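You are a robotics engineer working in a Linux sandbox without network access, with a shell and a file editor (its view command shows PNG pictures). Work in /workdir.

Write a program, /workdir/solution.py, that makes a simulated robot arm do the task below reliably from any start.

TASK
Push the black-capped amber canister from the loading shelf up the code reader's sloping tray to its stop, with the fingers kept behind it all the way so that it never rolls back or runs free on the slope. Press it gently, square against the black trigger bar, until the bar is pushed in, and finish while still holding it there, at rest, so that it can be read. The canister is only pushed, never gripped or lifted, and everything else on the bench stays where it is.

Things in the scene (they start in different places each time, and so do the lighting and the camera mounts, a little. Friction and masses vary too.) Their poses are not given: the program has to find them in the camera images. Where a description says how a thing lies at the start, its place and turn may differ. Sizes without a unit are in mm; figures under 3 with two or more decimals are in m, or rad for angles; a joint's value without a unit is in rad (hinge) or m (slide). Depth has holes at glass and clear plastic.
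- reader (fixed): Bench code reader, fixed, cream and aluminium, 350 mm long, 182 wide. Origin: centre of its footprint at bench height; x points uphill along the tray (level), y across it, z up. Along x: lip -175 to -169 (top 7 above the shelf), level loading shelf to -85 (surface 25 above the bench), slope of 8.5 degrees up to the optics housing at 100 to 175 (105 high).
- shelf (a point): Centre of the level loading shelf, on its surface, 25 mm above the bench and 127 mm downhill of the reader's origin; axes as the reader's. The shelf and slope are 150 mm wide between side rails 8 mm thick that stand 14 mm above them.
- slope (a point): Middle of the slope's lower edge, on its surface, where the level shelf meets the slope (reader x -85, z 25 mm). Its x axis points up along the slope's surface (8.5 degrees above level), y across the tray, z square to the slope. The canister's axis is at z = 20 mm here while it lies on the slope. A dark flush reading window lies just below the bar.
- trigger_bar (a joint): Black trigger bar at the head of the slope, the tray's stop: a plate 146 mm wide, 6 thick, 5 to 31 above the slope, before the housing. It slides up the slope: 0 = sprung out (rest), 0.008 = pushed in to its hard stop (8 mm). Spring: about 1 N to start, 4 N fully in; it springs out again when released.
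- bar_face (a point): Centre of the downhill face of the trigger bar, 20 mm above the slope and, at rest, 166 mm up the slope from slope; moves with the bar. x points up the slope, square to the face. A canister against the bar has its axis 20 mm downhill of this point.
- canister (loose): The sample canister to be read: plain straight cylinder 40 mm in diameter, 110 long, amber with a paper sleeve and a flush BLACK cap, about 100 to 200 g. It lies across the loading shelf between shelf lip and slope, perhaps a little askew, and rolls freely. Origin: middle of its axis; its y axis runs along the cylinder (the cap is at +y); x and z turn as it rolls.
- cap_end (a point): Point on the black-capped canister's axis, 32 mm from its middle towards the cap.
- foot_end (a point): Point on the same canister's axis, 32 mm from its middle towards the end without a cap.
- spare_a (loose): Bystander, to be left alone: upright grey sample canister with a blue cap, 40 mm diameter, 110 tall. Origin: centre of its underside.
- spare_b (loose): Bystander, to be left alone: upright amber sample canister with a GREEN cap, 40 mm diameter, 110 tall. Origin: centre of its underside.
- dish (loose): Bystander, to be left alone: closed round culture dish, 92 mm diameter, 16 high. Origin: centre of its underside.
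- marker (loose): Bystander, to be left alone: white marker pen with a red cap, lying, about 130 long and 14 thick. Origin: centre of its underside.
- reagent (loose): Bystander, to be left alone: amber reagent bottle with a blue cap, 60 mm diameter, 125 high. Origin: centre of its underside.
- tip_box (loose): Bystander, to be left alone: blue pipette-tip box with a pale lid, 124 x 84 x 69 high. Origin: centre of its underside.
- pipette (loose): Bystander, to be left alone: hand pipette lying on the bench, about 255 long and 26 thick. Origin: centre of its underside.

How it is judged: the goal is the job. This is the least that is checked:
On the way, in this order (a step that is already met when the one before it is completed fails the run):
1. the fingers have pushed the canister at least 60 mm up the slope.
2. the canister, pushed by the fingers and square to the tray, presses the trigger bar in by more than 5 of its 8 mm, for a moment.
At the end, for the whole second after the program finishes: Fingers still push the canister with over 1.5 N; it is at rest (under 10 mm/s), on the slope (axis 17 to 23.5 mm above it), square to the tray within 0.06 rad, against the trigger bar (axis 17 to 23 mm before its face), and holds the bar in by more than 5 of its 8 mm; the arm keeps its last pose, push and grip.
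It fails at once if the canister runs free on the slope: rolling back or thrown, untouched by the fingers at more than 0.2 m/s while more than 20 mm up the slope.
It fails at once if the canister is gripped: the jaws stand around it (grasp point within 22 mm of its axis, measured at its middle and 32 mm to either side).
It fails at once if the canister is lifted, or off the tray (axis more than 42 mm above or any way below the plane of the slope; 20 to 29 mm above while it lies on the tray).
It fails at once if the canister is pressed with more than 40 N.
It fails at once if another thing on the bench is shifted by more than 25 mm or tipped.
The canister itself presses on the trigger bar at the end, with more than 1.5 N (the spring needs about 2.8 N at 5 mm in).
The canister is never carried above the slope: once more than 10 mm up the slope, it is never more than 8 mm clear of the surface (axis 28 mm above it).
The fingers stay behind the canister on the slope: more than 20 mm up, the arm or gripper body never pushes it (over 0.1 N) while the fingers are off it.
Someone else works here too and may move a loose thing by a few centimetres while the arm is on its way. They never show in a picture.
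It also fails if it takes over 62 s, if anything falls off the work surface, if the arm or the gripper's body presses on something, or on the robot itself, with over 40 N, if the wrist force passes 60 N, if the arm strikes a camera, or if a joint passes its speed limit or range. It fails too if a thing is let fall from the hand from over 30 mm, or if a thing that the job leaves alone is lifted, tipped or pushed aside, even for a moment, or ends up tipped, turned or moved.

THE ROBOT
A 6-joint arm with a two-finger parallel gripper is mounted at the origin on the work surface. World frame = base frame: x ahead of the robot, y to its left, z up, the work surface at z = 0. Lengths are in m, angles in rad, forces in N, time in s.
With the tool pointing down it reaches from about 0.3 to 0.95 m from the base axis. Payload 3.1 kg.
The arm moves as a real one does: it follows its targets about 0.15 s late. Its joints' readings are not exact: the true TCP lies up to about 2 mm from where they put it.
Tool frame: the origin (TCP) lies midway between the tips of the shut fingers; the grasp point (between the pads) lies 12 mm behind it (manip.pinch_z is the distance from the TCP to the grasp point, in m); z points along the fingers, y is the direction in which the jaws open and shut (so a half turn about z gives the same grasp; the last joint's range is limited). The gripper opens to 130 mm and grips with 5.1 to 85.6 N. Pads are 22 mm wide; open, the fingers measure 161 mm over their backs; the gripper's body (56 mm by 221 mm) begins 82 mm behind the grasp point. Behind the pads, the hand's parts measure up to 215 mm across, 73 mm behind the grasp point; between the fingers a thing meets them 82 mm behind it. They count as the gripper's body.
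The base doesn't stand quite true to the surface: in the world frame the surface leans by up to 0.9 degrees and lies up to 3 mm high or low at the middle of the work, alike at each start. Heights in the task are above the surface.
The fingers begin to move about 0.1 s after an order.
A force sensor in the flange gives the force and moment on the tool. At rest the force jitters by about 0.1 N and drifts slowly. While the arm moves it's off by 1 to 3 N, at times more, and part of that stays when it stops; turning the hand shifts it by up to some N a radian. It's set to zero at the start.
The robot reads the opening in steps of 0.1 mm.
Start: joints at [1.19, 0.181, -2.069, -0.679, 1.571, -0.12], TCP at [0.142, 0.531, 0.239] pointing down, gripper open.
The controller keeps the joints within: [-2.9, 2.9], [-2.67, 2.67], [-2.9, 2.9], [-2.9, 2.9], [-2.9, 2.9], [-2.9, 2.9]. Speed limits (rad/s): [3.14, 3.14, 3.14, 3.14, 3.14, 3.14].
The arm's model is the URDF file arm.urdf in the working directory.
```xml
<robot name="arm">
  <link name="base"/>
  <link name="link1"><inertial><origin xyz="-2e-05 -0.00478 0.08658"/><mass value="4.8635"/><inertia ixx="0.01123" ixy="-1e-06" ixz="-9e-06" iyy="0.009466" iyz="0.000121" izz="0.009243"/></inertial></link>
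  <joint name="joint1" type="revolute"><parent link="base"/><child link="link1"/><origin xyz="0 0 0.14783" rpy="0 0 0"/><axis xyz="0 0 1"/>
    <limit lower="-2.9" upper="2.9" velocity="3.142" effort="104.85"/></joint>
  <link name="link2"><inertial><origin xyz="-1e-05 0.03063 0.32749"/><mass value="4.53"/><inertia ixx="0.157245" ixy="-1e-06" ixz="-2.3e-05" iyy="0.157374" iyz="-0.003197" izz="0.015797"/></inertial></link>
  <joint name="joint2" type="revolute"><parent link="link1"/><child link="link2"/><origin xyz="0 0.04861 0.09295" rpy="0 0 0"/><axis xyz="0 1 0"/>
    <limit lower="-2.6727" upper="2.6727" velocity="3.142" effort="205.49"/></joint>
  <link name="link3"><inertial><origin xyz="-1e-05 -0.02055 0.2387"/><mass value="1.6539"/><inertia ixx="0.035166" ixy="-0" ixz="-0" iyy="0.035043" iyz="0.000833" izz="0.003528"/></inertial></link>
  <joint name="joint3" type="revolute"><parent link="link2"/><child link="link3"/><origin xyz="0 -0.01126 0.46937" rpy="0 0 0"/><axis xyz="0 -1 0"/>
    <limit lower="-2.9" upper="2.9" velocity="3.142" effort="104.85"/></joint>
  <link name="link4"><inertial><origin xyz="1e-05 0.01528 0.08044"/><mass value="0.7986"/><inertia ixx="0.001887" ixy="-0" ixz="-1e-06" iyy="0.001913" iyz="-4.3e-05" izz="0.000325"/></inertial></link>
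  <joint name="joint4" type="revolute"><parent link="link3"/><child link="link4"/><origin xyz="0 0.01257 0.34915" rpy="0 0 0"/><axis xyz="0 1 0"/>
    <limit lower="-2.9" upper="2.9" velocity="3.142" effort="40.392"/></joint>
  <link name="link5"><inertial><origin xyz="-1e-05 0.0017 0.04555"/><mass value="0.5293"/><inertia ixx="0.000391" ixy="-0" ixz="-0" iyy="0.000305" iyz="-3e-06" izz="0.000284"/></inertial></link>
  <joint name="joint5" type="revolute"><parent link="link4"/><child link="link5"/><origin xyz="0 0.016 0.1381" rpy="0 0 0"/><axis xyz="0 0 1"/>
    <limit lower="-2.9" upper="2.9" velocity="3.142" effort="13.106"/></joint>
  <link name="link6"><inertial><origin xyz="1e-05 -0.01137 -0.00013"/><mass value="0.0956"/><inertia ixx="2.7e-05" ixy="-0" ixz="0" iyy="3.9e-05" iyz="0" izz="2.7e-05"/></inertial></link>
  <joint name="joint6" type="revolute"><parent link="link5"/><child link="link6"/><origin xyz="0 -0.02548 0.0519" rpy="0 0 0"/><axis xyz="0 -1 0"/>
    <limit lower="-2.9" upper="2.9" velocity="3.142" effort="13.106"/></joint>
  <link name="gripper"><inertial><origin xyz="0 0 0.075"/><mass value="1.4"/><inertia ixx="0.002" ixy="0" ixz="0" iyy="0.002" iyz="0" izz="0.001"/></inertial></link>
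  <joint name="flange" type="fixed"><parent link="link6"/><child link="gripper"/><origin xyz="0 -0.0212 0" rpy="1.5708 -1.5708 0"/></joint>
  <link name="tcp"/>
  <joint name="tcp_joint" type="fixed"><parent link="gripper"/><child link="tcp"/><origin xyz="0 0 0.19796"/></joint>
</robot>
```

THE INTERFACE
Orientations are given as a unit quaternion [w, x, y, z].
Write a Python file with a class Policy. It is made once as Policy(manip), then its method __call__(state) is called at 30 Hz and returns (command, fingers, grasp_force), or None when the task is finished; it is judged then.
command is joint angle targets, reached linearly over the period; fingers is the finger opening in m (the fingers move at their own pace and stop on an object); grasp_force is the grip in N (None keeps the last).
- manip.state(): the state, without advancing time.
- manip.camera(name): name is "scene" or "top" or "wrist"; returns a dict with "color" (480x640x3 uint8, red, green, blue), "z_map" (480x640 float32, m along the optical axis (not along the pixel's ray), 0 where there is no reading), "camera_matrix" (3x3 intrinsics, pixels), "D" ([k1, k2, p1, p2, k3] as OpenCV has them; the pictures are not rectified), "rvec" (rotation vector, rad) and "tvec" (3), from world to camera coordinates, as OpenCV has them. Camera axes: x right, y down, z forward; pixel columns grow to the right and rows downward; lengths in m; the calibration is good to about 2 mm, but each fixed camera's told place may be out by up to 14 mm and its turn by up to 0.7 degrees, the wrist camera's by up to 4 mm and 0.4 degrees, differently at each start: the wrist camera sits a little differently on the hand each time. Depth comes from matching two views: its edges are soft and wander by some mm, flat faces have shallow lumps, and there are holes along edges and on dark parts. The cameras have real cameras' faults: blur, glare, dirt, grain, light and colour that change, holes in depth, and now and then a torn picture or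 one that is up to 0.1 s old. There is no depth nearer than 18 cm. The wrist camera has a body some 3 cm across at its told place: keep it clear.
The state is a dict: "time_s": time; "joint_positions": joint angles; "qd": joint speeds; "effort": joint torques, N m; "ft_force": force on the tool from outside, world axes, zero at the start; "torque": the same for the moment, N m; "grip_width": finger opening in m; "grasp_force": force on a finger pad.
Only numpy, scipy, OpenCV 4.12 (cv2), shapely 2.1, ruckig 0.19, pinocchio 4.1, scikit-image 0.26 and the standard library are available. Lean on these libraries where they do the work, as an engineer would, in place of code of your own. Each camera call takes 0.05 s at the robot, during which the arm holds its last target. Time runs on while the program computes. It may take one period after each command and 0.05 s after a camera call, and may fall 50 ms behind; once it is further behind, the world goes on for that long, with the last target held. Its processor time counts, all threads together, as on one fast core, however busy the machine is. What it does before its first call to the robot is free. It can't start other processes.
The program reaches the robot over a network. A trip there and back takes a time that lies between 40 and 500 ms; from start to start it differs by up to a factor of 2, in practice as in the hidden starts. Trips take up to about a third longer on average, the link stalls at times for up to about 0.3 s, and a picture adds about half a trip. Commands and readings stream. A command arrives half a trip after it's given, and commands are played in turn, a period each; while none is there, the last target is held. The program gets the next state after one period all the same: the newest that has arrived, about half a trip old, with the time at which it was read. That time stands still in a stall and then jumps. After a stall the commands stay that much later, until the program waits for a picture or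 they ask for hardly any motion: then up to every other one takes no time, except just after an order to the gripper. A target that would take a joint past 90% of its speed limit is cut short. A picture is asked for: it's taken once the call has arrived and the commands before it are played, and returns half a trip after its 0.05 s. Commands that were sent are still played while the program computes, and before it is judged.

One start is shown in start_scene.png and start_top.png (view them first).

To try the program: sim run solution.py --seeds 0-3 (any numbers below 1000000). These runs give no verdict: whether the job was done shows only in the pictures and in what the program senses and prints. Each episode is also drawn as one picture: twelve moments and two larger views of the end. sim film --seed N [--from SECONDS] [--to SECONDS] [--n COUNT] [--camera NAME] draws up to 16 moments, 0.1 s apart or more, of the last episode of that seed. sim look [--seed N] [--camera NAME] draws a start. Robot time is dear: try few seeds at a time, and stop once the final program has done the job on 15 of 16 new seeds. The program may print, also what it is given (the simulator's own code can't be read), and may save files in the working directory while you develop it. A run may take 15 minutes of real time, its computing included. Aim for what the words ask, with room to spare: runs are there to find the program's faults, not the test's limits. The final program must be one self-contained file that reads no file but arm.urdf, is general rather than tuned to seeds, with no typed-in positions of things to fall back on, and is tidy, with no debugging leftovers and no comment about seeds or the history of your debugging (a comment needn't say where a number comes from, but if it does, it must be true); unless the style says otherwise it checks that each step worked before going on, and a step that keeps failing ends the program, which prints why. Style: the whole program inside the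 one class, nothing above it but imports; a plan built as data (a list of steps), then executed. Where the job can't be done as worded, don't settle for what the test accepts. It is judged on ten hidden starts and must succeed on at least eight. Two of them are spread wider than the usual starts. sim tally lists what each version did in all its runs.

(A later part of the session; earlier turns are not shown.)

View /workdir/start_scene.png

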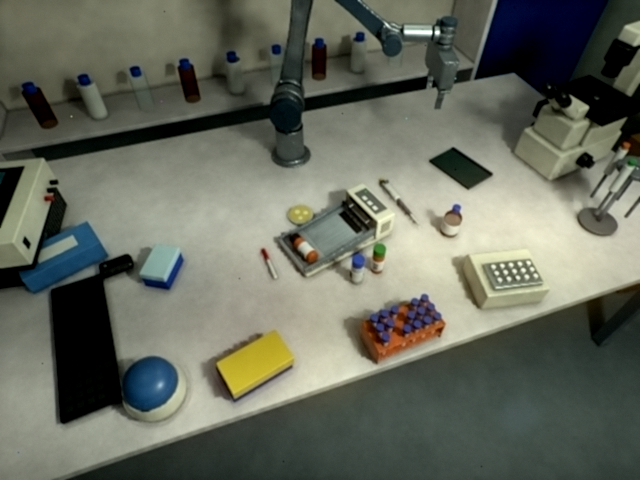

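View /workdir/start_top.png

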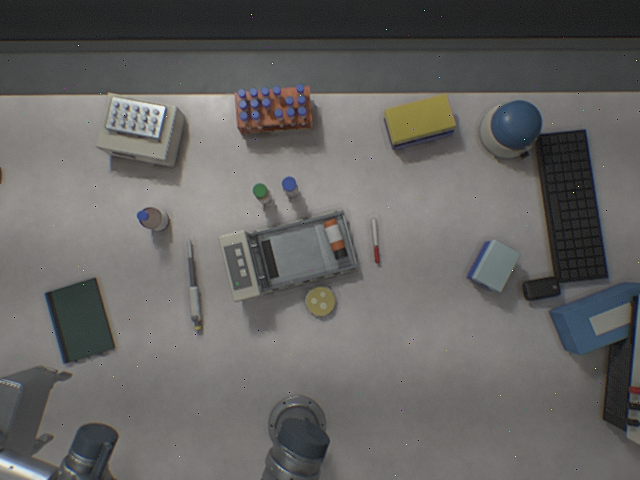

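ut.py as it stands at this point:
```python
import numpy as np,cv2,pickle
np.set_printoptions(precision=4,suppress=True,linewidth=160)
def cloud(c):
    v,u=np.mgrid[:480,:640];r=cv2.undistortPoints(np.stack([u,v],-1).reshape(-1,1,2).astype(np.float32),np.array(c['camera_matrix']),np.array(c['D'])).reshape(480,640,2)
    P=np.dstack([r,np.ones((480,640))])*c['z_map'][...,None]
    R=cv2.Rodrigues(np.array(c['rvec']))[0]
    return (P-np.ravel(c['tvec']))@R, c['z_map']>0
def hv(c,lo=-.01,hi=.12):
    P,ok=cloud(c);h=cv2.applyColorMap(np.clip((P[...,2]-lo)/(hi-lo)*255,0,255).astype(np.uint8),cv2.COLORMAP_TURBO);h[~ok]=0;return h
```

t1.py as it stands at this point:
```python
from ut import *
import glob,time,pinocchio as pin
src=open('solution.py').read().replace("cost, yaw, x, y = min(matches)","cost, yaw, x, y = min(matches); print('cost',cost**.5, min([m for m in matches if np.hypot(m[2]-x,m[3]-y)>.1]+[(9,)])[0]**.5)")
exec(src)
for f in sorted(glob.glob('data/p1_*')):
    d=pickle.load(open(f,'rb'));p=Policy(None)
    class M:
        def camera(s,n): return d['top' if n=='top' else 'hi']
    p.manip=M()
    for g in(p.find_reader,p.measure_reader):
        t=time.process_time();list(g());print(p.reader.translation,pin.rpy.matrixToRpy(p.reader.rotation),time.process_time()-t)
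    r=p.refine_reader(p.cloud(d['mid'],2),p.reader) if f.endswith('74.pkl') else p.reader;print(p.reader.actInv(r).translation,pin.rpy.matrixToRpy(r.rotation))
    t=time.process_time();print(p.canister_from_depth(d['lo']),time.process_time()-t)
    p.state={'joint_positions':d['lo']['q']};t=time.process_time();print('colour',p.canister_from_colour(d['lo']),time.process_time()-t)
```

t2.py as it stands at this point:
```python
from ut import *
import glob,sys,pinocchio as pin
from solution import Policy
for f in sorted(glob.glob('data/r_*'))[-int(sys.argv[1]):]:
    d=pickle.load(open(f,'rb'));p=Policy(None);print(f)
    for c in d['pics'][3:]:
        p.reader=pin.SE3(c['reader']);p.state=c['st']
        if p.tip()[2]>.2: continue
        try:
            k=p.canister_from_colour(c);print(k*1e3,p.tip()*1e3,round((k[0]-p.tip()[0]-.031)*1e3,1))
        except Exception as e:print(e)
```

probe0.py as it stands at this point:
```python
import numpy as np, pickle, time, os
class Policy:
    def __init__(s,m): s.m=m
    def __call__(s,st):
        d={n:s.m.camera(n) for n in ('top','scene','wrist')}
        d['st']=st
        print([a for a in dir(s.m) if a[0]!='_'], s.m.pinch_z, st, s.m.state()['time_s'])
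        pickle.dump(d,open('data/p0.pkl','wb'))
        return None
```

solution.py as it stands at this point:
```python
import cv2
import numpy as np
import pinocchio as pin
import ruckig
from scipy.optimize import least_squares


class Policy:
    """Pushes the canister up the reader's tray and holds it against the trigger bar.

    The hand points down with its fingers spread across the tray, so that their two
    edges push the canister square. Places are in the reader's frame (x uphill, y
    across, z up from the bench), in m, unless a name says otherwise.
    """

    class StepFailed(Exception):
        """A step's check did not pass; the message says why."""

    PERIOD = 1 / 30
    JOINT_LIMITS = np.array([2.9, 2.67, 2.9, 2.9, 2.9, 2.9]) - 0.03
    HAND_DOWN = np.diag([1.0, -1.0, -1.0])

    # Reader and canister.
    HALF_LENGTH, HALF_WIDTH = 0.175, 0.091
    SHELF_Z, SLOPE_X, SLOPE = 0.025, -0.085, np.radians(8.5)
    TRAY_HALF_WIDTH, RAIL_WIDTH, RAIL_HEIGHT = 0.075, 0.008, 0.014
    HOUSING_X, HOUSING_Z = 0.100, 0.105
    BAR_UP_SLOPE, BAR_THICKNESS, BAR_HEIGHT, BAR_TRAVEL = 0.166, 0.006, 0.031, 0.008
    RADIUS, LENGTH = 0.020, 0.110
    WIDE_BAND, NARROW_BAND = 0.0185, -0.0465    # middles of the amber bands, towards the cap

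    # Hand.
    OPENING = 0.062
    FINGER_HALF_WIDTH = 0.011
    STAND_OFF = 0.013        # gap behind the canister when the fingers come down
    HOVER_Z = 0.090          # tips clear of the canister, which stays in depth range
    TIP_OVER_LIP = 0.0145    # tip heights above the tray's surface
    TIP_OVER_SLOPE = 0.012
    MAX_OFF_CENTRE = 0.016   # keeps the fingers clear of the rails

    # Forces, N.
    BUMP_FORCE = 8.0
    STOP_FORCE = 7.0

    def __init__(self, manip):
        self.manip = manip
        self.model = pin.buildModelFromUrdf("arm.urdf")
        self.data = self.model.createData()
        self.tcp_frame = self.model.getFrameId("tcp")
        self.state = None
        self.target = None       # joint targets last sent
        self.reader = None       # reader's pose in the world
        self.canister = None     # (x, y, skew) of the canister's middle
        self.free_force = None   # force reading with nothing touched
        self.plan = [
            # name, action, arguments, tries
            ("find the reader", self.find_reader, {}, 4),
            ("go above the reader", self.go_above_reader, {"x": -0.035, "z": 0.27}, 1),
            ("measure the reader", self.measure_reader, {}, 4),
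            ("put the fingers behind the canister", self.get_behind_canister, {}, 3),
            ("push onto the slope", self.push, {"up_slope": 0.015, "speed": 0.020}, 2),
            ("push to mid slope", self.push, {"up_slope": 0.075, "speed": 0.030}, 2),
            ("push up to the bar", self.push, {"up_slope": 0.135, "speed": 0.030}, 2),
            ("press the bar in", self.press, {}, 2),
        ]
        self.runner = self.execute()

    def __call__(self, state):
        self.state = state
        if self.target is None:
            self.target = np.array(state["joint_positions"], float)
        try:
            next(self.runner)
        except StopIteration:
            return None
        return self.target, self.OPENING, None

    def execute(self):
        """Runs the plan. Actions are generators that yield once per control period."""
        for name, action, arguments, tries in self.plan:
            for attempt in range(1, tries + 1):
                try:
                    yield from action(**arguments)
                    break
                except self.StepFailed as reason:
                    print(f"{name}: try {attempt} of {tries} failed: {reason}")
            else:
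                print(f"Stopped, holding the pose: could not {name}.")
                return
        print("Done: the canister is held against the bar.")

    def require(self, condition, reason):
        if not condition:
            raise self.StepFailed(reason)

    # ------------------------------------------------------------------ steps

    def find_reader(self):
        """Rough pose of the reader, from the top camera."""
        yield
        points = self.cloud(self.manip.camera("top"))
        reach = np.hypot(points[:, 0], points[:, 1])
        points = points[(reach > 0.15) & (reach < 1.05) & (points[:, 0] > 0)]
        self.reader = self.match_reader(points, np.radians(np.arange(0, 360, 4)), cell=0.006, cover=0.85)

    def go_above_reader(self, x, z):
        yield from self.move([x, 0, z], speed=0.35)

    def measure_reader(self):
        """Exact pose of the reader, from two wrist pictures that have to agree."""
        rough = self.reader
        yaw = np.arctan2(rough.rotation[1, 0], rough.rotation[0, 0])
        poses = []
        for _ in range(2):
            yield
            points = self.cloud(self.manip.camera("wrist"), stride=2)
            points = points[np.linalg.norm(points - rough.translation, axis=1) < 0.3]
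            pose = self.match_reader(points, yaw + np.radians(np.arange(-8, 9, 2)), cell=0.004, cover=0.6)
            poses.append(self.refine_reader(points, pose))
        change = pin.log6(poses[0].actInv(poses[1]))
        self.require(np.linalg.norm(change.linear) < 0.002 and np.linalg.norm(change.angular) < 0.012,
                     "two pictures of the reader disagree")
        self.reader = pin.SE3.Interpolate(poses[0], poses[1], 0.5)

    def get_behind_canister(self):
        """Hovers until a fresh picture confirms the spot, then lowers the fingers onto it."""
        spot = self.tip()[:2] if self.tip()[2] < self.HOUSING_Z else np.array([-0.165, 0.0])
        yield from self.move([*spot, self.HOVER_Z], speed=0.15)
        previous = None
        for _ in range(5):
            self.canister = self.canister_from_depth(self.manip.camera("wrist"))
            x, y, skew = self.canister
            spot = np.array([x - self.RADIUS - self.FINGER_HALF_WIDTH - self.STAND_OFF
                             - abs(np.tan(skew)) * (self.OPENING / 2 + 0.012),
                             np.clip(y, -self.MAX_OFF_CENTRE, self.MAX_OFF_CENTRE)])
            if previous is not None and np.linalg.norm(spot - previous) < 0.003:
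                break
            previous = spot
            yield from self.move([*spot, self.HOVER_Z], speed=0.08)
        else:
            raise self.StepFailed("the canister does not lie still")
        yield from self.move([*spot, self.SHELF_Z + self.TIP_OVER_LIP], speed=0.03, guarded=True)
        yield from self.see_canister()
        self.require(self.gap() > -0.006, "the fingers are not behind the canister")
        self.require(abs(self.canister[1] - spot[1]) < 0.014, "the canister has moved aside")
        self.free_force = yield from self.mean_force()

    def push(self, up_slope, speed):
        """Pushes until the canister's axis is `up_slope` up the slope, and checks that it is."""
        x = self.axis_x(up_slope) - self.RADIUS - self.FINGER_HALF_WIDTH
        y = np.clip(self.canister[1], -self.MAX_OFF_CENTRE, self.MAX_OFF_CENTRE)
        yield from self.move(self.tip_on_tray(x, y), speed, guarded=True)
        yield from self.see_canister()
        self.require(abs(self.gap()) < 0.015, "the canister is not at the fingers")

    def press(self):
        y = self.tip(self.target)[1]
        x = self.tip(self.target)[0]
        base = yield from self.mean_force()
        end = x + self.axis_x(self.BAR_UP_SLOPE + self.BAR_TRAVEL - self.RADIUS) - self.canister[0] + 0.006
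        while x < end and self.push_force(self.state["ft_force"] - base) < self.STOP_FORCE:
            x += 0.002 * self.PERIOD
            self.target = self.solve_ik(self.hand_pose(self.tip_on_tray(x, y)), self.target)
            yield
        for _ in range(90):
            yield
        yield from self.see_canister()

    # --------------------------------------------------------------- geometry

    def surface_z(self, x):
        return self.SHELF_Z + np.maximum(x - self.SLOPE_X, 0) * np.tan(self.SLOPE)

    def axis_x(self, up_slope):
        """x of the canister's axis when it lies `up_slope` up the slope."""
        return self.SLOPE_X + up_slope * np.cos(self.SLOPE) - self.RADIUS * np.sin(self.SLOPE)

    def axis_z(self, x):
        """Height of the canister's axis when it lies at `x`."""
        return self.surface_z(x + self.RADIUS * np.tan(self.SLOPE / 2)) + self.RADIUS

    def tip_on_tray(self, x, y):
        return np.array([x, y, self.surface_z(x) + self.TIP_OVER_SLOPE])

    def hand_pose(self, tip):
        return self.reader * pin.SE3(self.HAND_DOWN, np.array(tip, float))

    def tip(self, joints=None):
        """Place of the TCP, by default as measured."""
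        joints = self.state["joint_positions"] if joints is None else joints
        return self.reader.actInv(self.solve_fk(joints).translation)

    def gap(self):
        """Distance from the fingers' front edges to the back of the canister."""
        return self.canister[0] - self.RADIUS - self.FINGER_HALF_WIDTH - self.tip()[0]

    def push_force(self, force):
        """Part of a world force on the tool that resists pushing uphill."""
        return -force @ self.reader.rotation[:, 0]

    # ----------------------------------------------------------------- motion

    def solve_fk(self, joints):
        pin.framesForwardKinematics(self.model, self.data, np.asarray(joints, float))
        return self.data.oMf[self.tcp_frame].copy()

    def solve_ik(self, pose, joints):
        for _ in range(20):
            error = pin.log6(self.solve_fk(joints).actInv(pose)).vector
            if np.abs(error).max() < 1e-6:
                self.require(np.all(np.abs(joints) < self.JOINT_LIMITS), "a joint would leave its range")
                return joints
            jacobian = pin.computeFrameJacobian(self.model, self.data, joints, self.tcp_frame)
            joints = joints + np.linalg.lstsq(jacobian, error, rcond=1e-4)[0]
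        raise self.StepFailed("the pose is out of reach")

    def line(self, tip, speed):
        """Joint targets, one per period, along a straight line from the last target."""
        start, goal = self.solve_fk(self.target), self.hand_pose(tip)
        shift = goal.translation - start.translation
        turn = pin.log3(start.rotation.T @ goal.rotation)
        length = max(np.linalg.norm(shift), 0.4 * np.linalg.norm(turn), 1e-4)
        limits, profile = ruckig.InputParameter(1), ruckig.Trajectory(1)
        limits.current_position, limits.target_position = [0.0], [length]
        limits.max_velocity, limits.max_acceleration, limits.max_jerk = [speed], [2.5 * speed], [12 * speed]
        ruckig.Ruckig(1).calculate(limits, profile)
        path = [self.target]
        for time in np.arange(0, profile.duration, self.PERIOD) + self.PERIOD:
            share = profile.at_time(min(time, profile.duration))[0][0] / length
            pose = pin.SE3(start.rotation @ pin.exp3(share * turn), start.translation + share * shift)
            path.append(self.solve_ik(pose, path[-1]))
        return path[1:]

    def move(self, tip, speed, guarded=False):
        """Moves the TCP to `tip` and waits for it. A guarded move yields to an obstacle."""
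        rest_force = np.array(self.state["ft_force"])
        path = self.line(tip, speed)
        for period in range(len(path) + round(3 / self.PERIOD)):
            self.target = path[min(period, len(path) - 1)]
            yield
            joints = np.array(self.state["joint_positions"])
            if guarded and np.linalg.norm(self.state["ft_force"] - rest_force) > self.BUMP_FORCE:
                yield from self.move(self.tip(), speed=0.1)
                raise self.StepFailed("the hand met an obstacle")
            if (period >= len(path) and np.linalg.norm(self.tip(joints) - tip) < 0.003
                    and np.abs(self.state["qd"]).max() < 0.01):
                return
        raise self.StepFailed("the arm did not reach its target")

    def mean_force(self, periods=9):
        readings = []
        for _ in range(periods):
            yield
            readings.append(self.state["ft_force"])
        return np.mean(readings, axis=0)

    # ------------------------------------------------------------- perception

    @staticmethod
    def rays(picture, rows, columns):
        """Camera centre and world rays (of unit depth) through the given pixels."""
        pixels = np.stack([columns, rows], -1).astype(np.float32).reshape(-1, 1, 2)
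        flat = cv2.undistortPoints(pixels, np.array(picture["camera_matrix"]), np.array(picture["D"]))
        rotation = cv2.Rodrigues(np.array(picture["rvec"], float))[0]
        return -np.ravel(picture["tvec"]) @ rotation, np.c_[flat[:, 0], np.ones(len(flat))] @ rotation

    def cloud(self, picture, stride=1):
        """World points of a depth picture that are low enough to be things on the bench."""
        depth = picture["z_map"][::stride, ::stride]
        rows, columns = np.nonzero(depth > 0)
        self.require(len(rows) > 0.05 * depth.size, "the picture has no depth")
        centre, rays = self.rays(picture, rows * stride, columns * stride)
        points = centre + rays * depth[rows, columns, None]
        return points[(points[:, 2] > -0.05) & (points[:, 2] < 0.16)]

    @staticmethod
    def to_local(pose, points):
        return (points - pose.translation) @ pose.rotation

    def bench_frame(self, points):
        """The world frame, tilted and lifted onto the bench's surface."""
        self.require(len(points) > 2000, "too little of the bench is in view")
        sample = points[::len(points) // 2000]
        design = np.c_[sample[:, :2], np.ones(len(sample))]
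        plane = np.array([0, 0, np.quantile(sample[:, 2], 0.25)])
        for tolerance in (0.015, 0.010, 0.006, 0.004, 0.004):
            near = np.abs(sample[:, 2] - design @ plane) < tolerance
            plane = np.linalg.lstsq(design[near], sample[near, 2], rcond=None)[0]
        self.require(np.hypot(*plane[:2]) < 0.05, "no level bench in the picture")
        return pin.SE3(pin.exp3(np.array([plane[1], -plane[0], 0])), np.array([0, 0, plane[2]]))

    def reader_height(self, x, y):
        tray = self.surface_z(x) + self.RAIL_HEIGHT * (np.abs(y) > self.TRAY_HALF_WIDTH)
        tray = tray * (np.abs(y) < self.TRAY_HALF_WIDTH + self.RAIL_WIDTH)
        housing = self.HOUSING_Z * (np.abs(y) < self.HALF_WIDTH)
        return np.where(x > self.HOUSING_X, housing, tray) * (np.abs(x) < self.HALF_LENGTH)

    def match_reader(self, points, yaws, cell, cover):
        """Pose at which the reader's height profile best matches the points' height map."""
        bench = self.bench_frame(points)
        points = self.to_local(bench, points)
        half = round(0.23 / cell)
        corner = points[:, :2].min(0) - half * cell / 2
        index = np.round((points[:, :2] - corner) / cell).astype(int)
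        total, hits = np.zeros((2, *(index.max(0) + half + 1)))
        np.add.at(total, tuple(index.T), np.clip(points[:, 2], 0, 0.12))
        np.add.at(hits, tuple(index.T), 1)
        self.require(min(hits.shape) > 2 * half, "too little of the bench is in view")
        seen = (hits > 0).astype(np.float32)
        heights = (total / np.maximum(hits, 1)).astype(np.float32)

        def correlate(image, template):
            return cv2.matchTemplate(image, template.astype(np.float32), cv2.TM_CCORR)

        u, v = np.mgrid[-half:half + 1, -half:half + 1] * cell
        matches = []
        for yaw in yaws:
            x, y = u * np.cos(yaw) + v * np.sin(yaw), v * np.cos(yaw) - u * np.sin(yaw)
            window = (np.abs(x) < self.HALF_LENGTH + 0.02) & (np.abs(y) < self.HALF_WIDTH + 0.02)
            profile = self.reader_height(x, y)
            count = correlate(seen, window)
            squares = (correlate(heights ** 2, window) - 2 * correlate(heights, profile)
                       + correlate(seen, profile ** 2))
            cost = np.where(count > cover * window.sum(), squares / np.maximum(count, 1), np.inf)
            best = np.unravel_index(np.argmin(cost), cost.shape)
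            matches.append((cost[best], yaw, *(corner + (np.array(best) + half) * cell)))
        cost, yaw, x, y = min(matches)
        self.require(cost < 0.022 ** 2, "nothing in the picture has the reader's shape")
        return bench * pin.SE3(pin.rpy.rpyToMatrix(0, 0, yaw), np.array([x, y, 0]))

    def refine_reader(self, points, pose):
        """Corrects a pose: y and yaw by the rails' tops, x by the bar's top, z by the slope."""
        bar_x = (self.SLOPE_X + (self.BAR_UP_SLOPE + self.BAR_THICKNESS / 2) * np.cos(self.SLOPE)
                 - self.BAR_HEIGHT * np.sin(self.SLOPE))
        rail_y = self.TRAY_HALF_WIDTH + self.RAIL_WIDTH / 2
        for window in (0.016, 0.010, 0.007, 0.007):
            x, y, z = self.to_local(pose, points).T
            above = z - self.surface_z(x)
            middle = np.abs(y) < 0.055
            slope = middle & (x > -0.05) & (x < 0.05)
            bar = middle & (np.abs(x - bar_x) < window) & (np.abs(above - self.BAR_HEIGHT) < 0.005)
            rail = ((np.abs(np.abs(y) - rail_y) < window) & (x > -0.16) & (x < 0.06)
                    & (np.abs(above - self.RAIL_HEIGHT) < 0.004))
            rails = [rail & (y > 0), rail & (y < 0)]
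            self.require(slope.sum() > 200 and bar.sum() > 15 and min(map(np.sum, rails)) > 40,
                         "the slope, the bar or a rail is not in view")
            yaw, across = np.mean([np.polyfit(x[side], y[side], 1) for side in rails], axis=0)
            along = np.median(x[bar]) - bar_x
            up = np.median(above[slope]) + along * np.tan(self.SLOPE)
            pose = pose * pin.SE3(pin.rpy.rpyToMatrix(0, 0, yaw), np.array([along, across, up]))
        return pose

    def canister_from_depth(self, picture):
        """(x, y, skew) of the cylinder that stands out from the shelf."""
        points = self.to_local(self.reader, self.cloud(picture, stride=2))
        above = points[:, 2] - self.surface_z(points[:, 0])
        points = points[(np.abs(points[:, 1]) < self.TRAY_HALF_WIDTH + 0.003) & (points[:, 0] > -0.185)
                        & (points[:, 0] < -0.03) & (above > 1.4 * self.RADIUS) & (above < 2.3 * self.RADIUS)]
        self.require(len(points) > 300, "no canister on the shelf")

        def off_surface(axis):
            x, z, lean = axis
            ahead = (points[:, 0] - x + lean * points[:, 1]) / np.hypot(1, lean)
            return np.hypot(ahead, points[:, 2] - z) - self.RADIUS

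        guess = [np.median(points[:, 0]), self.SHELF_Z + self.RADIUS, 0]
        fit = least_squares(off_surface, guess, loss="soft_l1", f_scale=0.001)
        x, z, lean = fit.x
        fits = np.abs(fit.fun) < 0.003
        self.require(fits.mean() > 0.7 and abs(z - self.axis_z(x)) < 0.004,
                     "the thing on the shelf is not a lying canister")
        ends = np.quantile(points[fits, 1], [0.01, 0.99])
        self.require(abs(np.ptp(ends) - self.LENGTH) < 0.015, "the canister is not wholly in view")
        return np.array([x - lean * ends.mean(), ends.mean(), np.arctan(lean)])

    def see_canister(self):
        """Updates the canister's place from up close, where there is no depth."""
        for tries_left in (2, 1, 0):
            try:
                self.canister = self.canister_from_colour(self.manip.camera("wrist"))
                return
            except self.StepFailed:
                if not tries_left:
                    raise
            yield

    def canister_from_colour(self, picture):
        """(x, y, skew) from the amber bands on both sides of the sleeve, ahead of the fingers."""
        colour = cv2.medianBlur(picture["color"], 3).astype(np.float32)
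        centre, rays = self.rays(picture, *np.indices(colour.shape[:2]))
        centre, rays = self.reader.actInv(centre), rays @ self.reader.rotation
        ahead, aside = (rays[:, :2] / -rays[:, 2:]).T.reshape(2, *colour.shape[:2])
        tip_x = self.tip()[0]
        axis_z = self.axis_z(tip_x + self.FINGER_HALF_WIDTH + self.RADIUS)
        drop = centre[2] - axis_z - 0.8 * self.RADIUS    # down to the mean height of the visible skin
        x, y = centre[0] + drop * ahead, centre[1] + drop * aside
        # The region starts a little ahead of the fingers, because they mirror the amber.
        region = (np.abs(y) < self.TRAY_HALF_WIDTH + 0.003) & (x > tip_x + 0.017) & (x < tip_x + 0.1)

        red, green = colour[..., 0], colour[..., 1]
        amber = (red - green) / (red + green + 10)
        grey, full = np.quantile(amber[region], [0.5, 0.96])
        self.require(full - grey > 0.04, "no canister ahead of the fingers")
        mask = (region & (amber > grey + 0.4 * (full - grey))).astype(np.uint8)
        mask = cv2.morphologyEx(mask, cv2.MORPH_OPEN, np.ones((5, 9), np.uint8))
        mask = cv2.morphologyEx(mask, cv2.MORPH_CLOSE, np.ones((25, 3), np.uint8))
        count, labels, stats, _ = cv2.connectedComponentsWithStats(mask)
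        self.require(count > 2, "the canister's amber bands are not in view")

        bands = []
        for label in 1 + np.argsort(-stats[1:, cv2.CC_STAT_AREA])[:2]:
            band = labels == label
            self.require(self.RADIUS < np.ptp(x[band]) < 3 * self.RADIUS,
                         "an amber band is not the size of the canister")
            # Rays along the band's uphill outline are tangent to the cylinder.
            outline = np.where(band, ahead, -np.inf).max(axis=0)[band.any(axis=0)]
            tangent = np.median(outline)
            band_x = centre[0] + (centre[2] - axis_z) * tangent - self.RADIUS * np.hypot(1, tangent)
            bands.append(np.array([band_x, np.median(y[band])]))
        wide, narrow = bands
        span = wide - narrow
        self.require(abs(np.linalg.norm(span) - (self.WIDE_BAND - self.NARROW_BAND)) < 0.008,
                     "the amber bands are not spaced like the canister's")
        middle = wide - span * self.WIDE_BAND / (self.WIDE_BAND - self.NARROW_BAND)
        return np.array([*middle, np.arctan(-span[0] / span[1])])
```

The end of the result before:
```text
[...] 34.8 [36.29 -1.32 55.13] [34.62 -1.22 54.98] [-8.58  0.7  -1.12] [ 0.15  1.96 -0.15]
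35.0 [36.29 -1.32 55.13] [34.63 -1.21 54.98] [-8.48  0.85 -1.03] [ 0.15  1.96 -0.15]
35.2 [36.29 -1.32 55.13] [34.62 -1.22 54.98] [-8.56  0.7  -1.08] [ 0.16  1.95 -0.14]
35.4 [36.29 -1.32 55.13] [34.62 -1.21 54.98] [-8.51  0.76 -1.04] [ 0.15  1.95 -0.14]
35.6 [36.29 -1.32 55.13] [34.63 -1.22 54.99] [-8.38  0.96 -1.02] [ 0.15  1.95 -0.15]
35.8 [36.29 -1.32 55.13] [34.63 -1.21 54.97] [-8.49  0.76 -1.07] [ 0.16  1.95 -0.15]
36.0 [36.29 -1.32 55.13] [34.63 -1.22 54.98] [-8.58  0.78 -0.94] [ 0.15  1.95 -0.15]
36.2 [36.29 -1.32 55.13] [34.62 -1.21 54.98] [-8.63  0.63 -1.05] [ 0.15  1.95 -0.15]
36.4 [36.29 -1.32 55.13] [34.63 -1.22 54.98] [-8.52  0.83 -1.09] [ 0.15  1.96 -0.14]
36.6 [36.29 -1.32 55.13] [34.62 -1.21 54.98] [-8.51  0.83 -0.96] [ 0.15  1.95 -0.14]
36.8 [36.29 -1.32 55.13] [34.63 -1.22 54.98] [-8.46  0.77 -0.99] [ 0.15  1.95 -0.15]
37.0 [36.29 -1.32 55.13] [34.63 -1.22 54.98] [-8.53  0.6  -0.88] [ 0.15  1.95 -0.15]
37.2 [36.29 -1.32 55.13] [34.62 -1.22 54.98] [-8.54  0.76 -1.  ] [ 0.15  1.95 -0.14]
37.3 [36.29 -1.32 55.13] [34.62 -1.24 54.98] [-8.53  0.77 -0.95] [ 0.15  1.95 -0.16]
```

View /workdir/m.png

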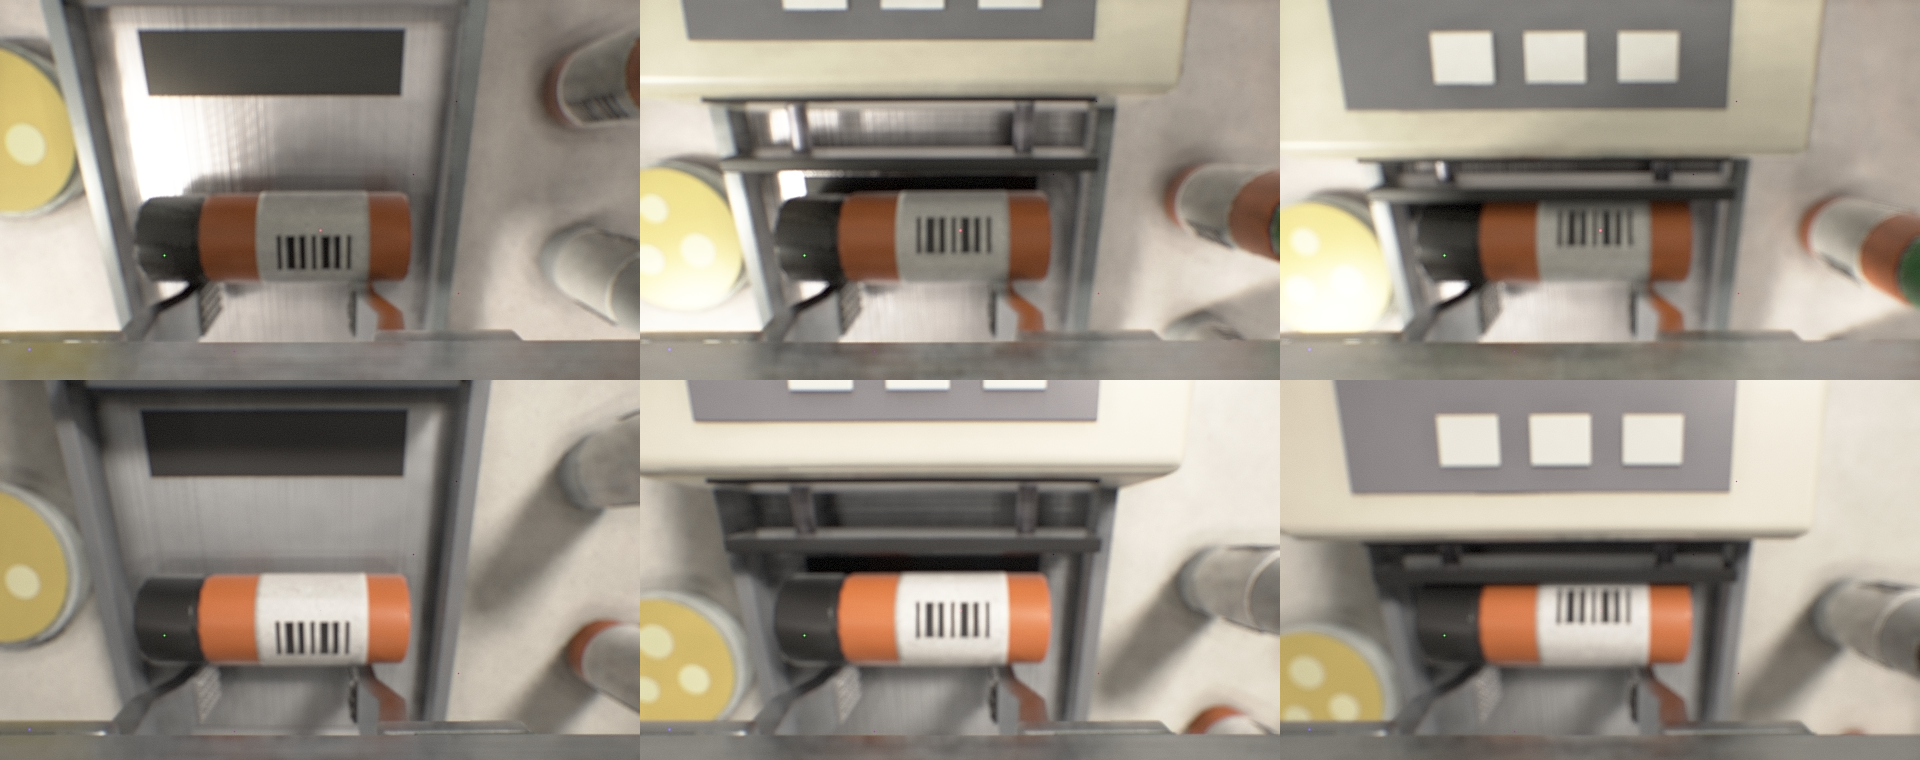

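```bash
cd /workdir; python - <<'E'
s=open('solution.py').read()
def between(a,b,new):
    global s
    i=s.index(a);j=s.index(b,i);s=s[:i]+new+s[j:]
def rep(a,b):
    global s
    assert a in s,a
    s=s.replace(a,b)
between("    STAND_OFF =","    def __init__",'''    LANDING_X = -0.195       # behind the canister even if that leans over the lip
    HOVER_Z = 0.090          # tips clear of the canister, which stays in depth range
    TIP_HEIGHT = 0.014       # above the tray: over the lip, below the canister's axis
    MAX_OFF_CENTRE = 0.018   # keeps the fingers clear of the rails

    # Changes of force, N.
    BUMP_FORCE = 8.0         # an obstacle
    TOUCH_FORCE = 1.3        # the bar has begun to move
    SLOW_DOWN_FORCE = 2.5    # the bar is part way in

''')
between("        self.free_force = None","        self.runner =",'''        self.leads = []          # canister x minus TCP x, as seen after each push
        self.plan = [
            # name, action, arguments, tries
            ("find the reader", self.find_reader, {"cameras": ("top", "scene")}, 3),
            ("go above the reader", self.go_above_reader, {"x": -0.035, "z": 0.27}, 2),
            ("measure the reader", self.measure_reader, {}, 4),
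            ("put the fingers behind the canister", self.get_behind_canister, {}, 3),
            ("push onto the slope", self.push, {"up_slope": 0.015, "speed": 0.020}, 2),
            ("push to mid slope", self.push, {"up_slope": 0.075, "speed": 0.030}, 2),
            ("push up to the bar", self.push, {"up_slope": 0.137, "speed": 0.030}, 2),
            ("press the bar in", self.press, {"up_slope": 0.137, "forces": (6.0, 9.0)}, 2),
        ]
''')
between("    def find_reader","    def go_above",'''    def find_reader(self, cameras):
        """Rough pose of the reader, from the first of the fixed cameras that shows it."""
        for camera in cameras:
            yield
            try:
                points = self.cloud(self.manip.camera(camera))
                reach = np.hypot(points[:, 0], points[:, 1])
                points = points[(reach > 0.15) & (reach < 1.05) & (points[:, 0] > 0)]
                self.reader = self.match_reader(points, np.radians(np.arange(0, 360, 4)), cell=0.006, cover=0.85)
                return
            except self.StepFailed as reason:
                print(f"{camera} camera: {reason}")
        raise self.StepFailed("no camera shows the reader")

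''')
between("    def get_behind_canister","    # --------------------------------------------------------------- geometry",'''    def get_behind_canister(self):
        """Looks at the shelf, lowers the fingers behind it and centres them on the canister."""
        y = 0.0 if self.canister is None else self.tip(self.target)[1]
        yield from self.move([self.LANDING_X, y, self.HOVER_Z], speed=0.15)
        yield from self.see_canister(self.canister_from_depth)
        yield from self.move(self.tip_on_tray(self.LANDING_X, self.lane()), speed=0.03, guarded=True)
        for _ in range(3):
            yield from self.see_canister(self.canister_from_colour)
            self.require(self.gap() > -0.003, "the fingers are not behind the canister")
            if abs(self.lane() - self.tip()[1]) < 0.004:
                return
            yield from self.move(self.tip_on_tray(self.LANDING_X, self.lane()), speed=0.03, guarded=True)
        raise self.StepFailed("the canister does not stay in front of the fingers")

    def push(self, up_slope, speed):
        """Pushes until the canister's axis is `up_slope` up the slope, and checks that it is."""
        yield from self.move(self.tip_on_tray(self.tip_x_for(up_slope), self.lane()), speed, guarded=True)
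        yield from self.see_canister(self.canister_from_colour)
        self.require(abs(self.gap()) < 0.012, "the canister is not at the fingers")
        self.leads.append(self.canister[0] - self.tip()[0])

    def press(self, up_slope, forces):
        """From `up_slope`, creeps on until the bar is at its hard stop, with the least of `forces`."""
        x, y = self.tip_x_for(up_slope), self.tip(self.target)[1]
        yield from self.move(self.tip_on_tray(x, y), speed=0.01)
        stop_x = self.tip_x_for(self.BAR_UP_SLOPE + self.BAR_TRAVEL - self.RADIUS)
        rest_force = yield from self.mean_push_force()
        readings, touch_x = [rest_force] * 5, x
        for wanted in forces:
            force = 0.0
            while force < wanted:
                self.require(x < stop_x + 0.010, "the bar's stop was not felt")
                x += (0.003 if force < self.SLOW_DOWN_FORCE else 0.0012) * self.PERIOD
                self.target = self.solve_ik(self.hand_pose(self.tip_on_tray(x, y)), self.target)
                yield
                readings.append(self.push_force())
                force = np.mean(readings[-5:]) - rest_force
                if force < self.TOUCH_FORCE:
                    touch_x = self.tip()[0]
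            yield from self.see_canister(self.canister_from_colour)
            force = (yield from self.mean_push_force()) - rest_force
            stroke, short = self.tip()[0] - touch_x, stop_x - self.tip()[0]
            if stroke > 0.75 * self.BAR_TRAVEL and short < 0.004:
                break
        else:
            raise self.StepFailed(f"the push stalled {1000 * short:.1f} mm before the bar's stop, "
                                  f"after a stroke of {1000 * stroke:.1f} mm")
        self.require(force > 0.7 * wanted, "the force on the bar did not last")
        self.require(abs(self.gap()) < 0.012, "the canister is not at the fingers")
        self.require(abs(self.canister[2]) < 0.045, "the canister is not square to the tray")
        print(f"Bar stroke {1000 * stroke:.1f} mm, force {force:.1f} N, skew {self.canister[2]:.3f} rad.")

''')
rep("self.TIP_OVER_SLOPE","self.TIP_HEIGHT")
between("    def push_force","    # ----------------------------------------------------------------- motion",'''    def lane(self):
        """y at which the hand is centred on the canister, as far as the rails allow."""
        return np.clip(self.canister[1], -self.MAX_OFF_CENTRE, self.MAX_OFF_CENTRE)

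    def tip_x_for(self, up_slope):
        """x of the TCP that holds the canister `up_slope` up the slope."""
        lead = np.median(self.leads) if self.leads else self.RADIUS + self.FINGER_HALF_WIDTH
        return self.axis_x(up_slope) - lead

''')
between("    def mean_force","    # ------------------------------------------------------------- perception",'''    def push_force(self):
        """Part of the force on the tool that resists pushing uphill."""
        return -np.dot(self.state["ft_force"], self.reader.rotation[:, 0])

    def mean_push_force(self, periods=15):
        readings = []
        for _ in range(periods):
            yield
            readings.append(self.push_force())
        return np.mean(readings)

''')
between("    def see_canister","    def canister_from_colour",'')
rep("    def canister_from_depth",'''    def see_canister(self, locate, pictures=4):
        """Updates the canister's place from the first wrist picture in which `locate` finds it."""
        for pictures_left in reversed(range(pictures)):
            picture = self.manip.camera("wrist")
            self.state = self.manip.state()
            try:
                self.canister = locate(picture)
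                return
            except self.StepFailed:
                if not pictures_left:
                    raise
            yield

    def canister_from_depth''')
rep('"""(x, y, skew) from the amber bands on both sides of the sleeve, ahead of the fingers."""','"""(x, y, skew) from the amber bands beside the sleeve; works too close for depth."""')
rep("(x < tip_x + 0.1)","(x < tip_x + 0.13)")
rep("x by the bar's top, z by the slope","x by bar and housing, z by the slope")
rep("            rail = ((np","            face = middle & (np.abs(x - self.HOUSING_X) < window) & (z > 0.070) & (z < 0.095)\n            rail = ((np")
rep('''bar.sum() > 15 and min(map(np.sum, rails)) > 40,
                         "the slope, the bar or a rail is not in view")''','''(bar | face).sum() > 15 and min(map(np.sum, rails)) > 40,
                         "the slope, its head or a rail is not in view")''')
rep("np.median(x[bar]) - bar_x","np.median(np.r_[x[bar] - bar_x, x[face] - self.HOUSING_X])")
open('solution.py','w').write(s)
E
cat > t1.py <<'E'
from ut import *
import glob,time,sys,pinocchio as pin
src=open('solution.py').read().replace("cost, yaw, x, y = min(matches)","cost, yaw, x, y = min(matches); print(' cost %.4f %.4f'%(cost**.5, min([m for m in matches if np.hypot(m[2]-x,m[3]-y)>.1]+[(9,)])[0]**.5),end='')")
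src=src.replace("            up = np.median","            s_=(bar.sum(),face.sum(),np.median(x[bar])-bar_x,np.median(x[face])-.1)\n            up = np.median").replace("        return pose\n","        print(' bar/face %d %d %.4f %.4f'%s_,end='')\n        return pose\n")
exec(src)
d=pickle.load(open('data/p0.pkl','rb'));p=Policy(None)
class M:
    def camera(s,n): return d[n]
p.manip=M()
for c in('top','scene'): list(p.find_reader([c]));print(p.reader.translation,pin.rpy.matrixToRpy(p.reader.rotation))
for f in sorted(glob.glob('data/r_*'))[-int(sys.argv[1]):]:
    D=pickle.load(open(f,'rb'));d={'top':D['pics'][0],'wrist':D['pics'][1]}
    list(p.find_reader(['top']));a=p.reader;list(p.measure_reader());e=p.reader.actInv(a);print(e.translation,pin.rpy.matrixToRpy(e.rotation)[2].round(3))
E
python t1.py 4; python t2.py 2; sh mkdev.sh
```

```text
 cost 0.0149 0.0256[ 0.588  -0.0583  0.0069] [-0.0031 -0.0076  1.1868]
 cost 0.0169 0.0257[ 0.582  -0.0576  0.0205] [ 0.0036 -0.0124  1.2566]
 cost 0.0148 0.0253 cost 0.0129 3.0000 bar/face 174 151 0.0010 -0.0005 cost 0.0129 3.0000 bar/face 174 151 0.0010 -0.0005[-0.0028 -0.0021  0.0043] -0.035
 cost 0.0163 0.0264 cost 0.0137 3.0000 bar/face 176 107 0.0009 -0.0006 cost 0.0137 3.0000 bar/face 176 107 0.0009 -0.0006[ 0.0168 -0.012   0.0043] -0.036
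 cost 0.0162 0.0254 cost 0.0132 3.0000 bar/face 182 156 0.0005 -0.0004 cost 0.0132 3.0000 bar/face 182 156 0.0005 -0.0004[ 0.0059  0.0028 -0.0123] -0.036
 cost 0.0148 0.0253 cost 0.0129 3.0000 bar/face 174 151 0.0010 -0.0005 cost 0.0129 3.0000 bar/face 174 151 0.0010 -0.0005[-0.0028 -0.0021  0.0043] -0.035
data/r_1799221978_5831_0276.pkl
[-125.9051   -1.0969  -95.9947] [-165.1867   -0.0849   90.3988] 8.3
[-125.6713   -0.958   -92.9488] [-171.3532   -0.6438   89.9603] 14.7
[-125.5631   -1.2646  -95.975 ] [-171.7204   -0.6657   39.7936] 15.2
[-74.2418  -1.9089  -8.2163] [-104.0891   -1.1839   36.9649] -1.2
[-15.1032  -2.1481  -7.4379] [-44.8846  -1.8423  42.9324] -1.2
[ 44.8162  -2.1528 -21.0951] [14.0826 -2.0976 51.7735] -0.3
[61.4988 -2.5788  0.3696] [34.0078 -2.1425 54.766 ] -3.5
data/r_1799221978_5856_0123.pkl
[-133.9353   -1.297   -84.4693] [-165.3706    0.0892   90.4697] 0.4
[-134.0521   -1.0274  -87.9585] [-180.9517   -0.4156   89.9313] 15.9
[-134.004    -1.3486  -88.8718] [-180.6889   -0.5194   39.7994] 15.7
[-74.1633  -1.3502  -0.7859] [-104.2542   -1.3728   36.9587] -0.9
[-14.9661  -1.3552  -1.0461] [-45.0254  -1.362   42.9599] -0.9
[46.8571 -1.7013 -8.0555] [14.4227 -1.296  51.7981] 1.4
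[60.9747 -1.5091 -3.9738] [34.6225 -1.2347 54.9833] -4.6
```

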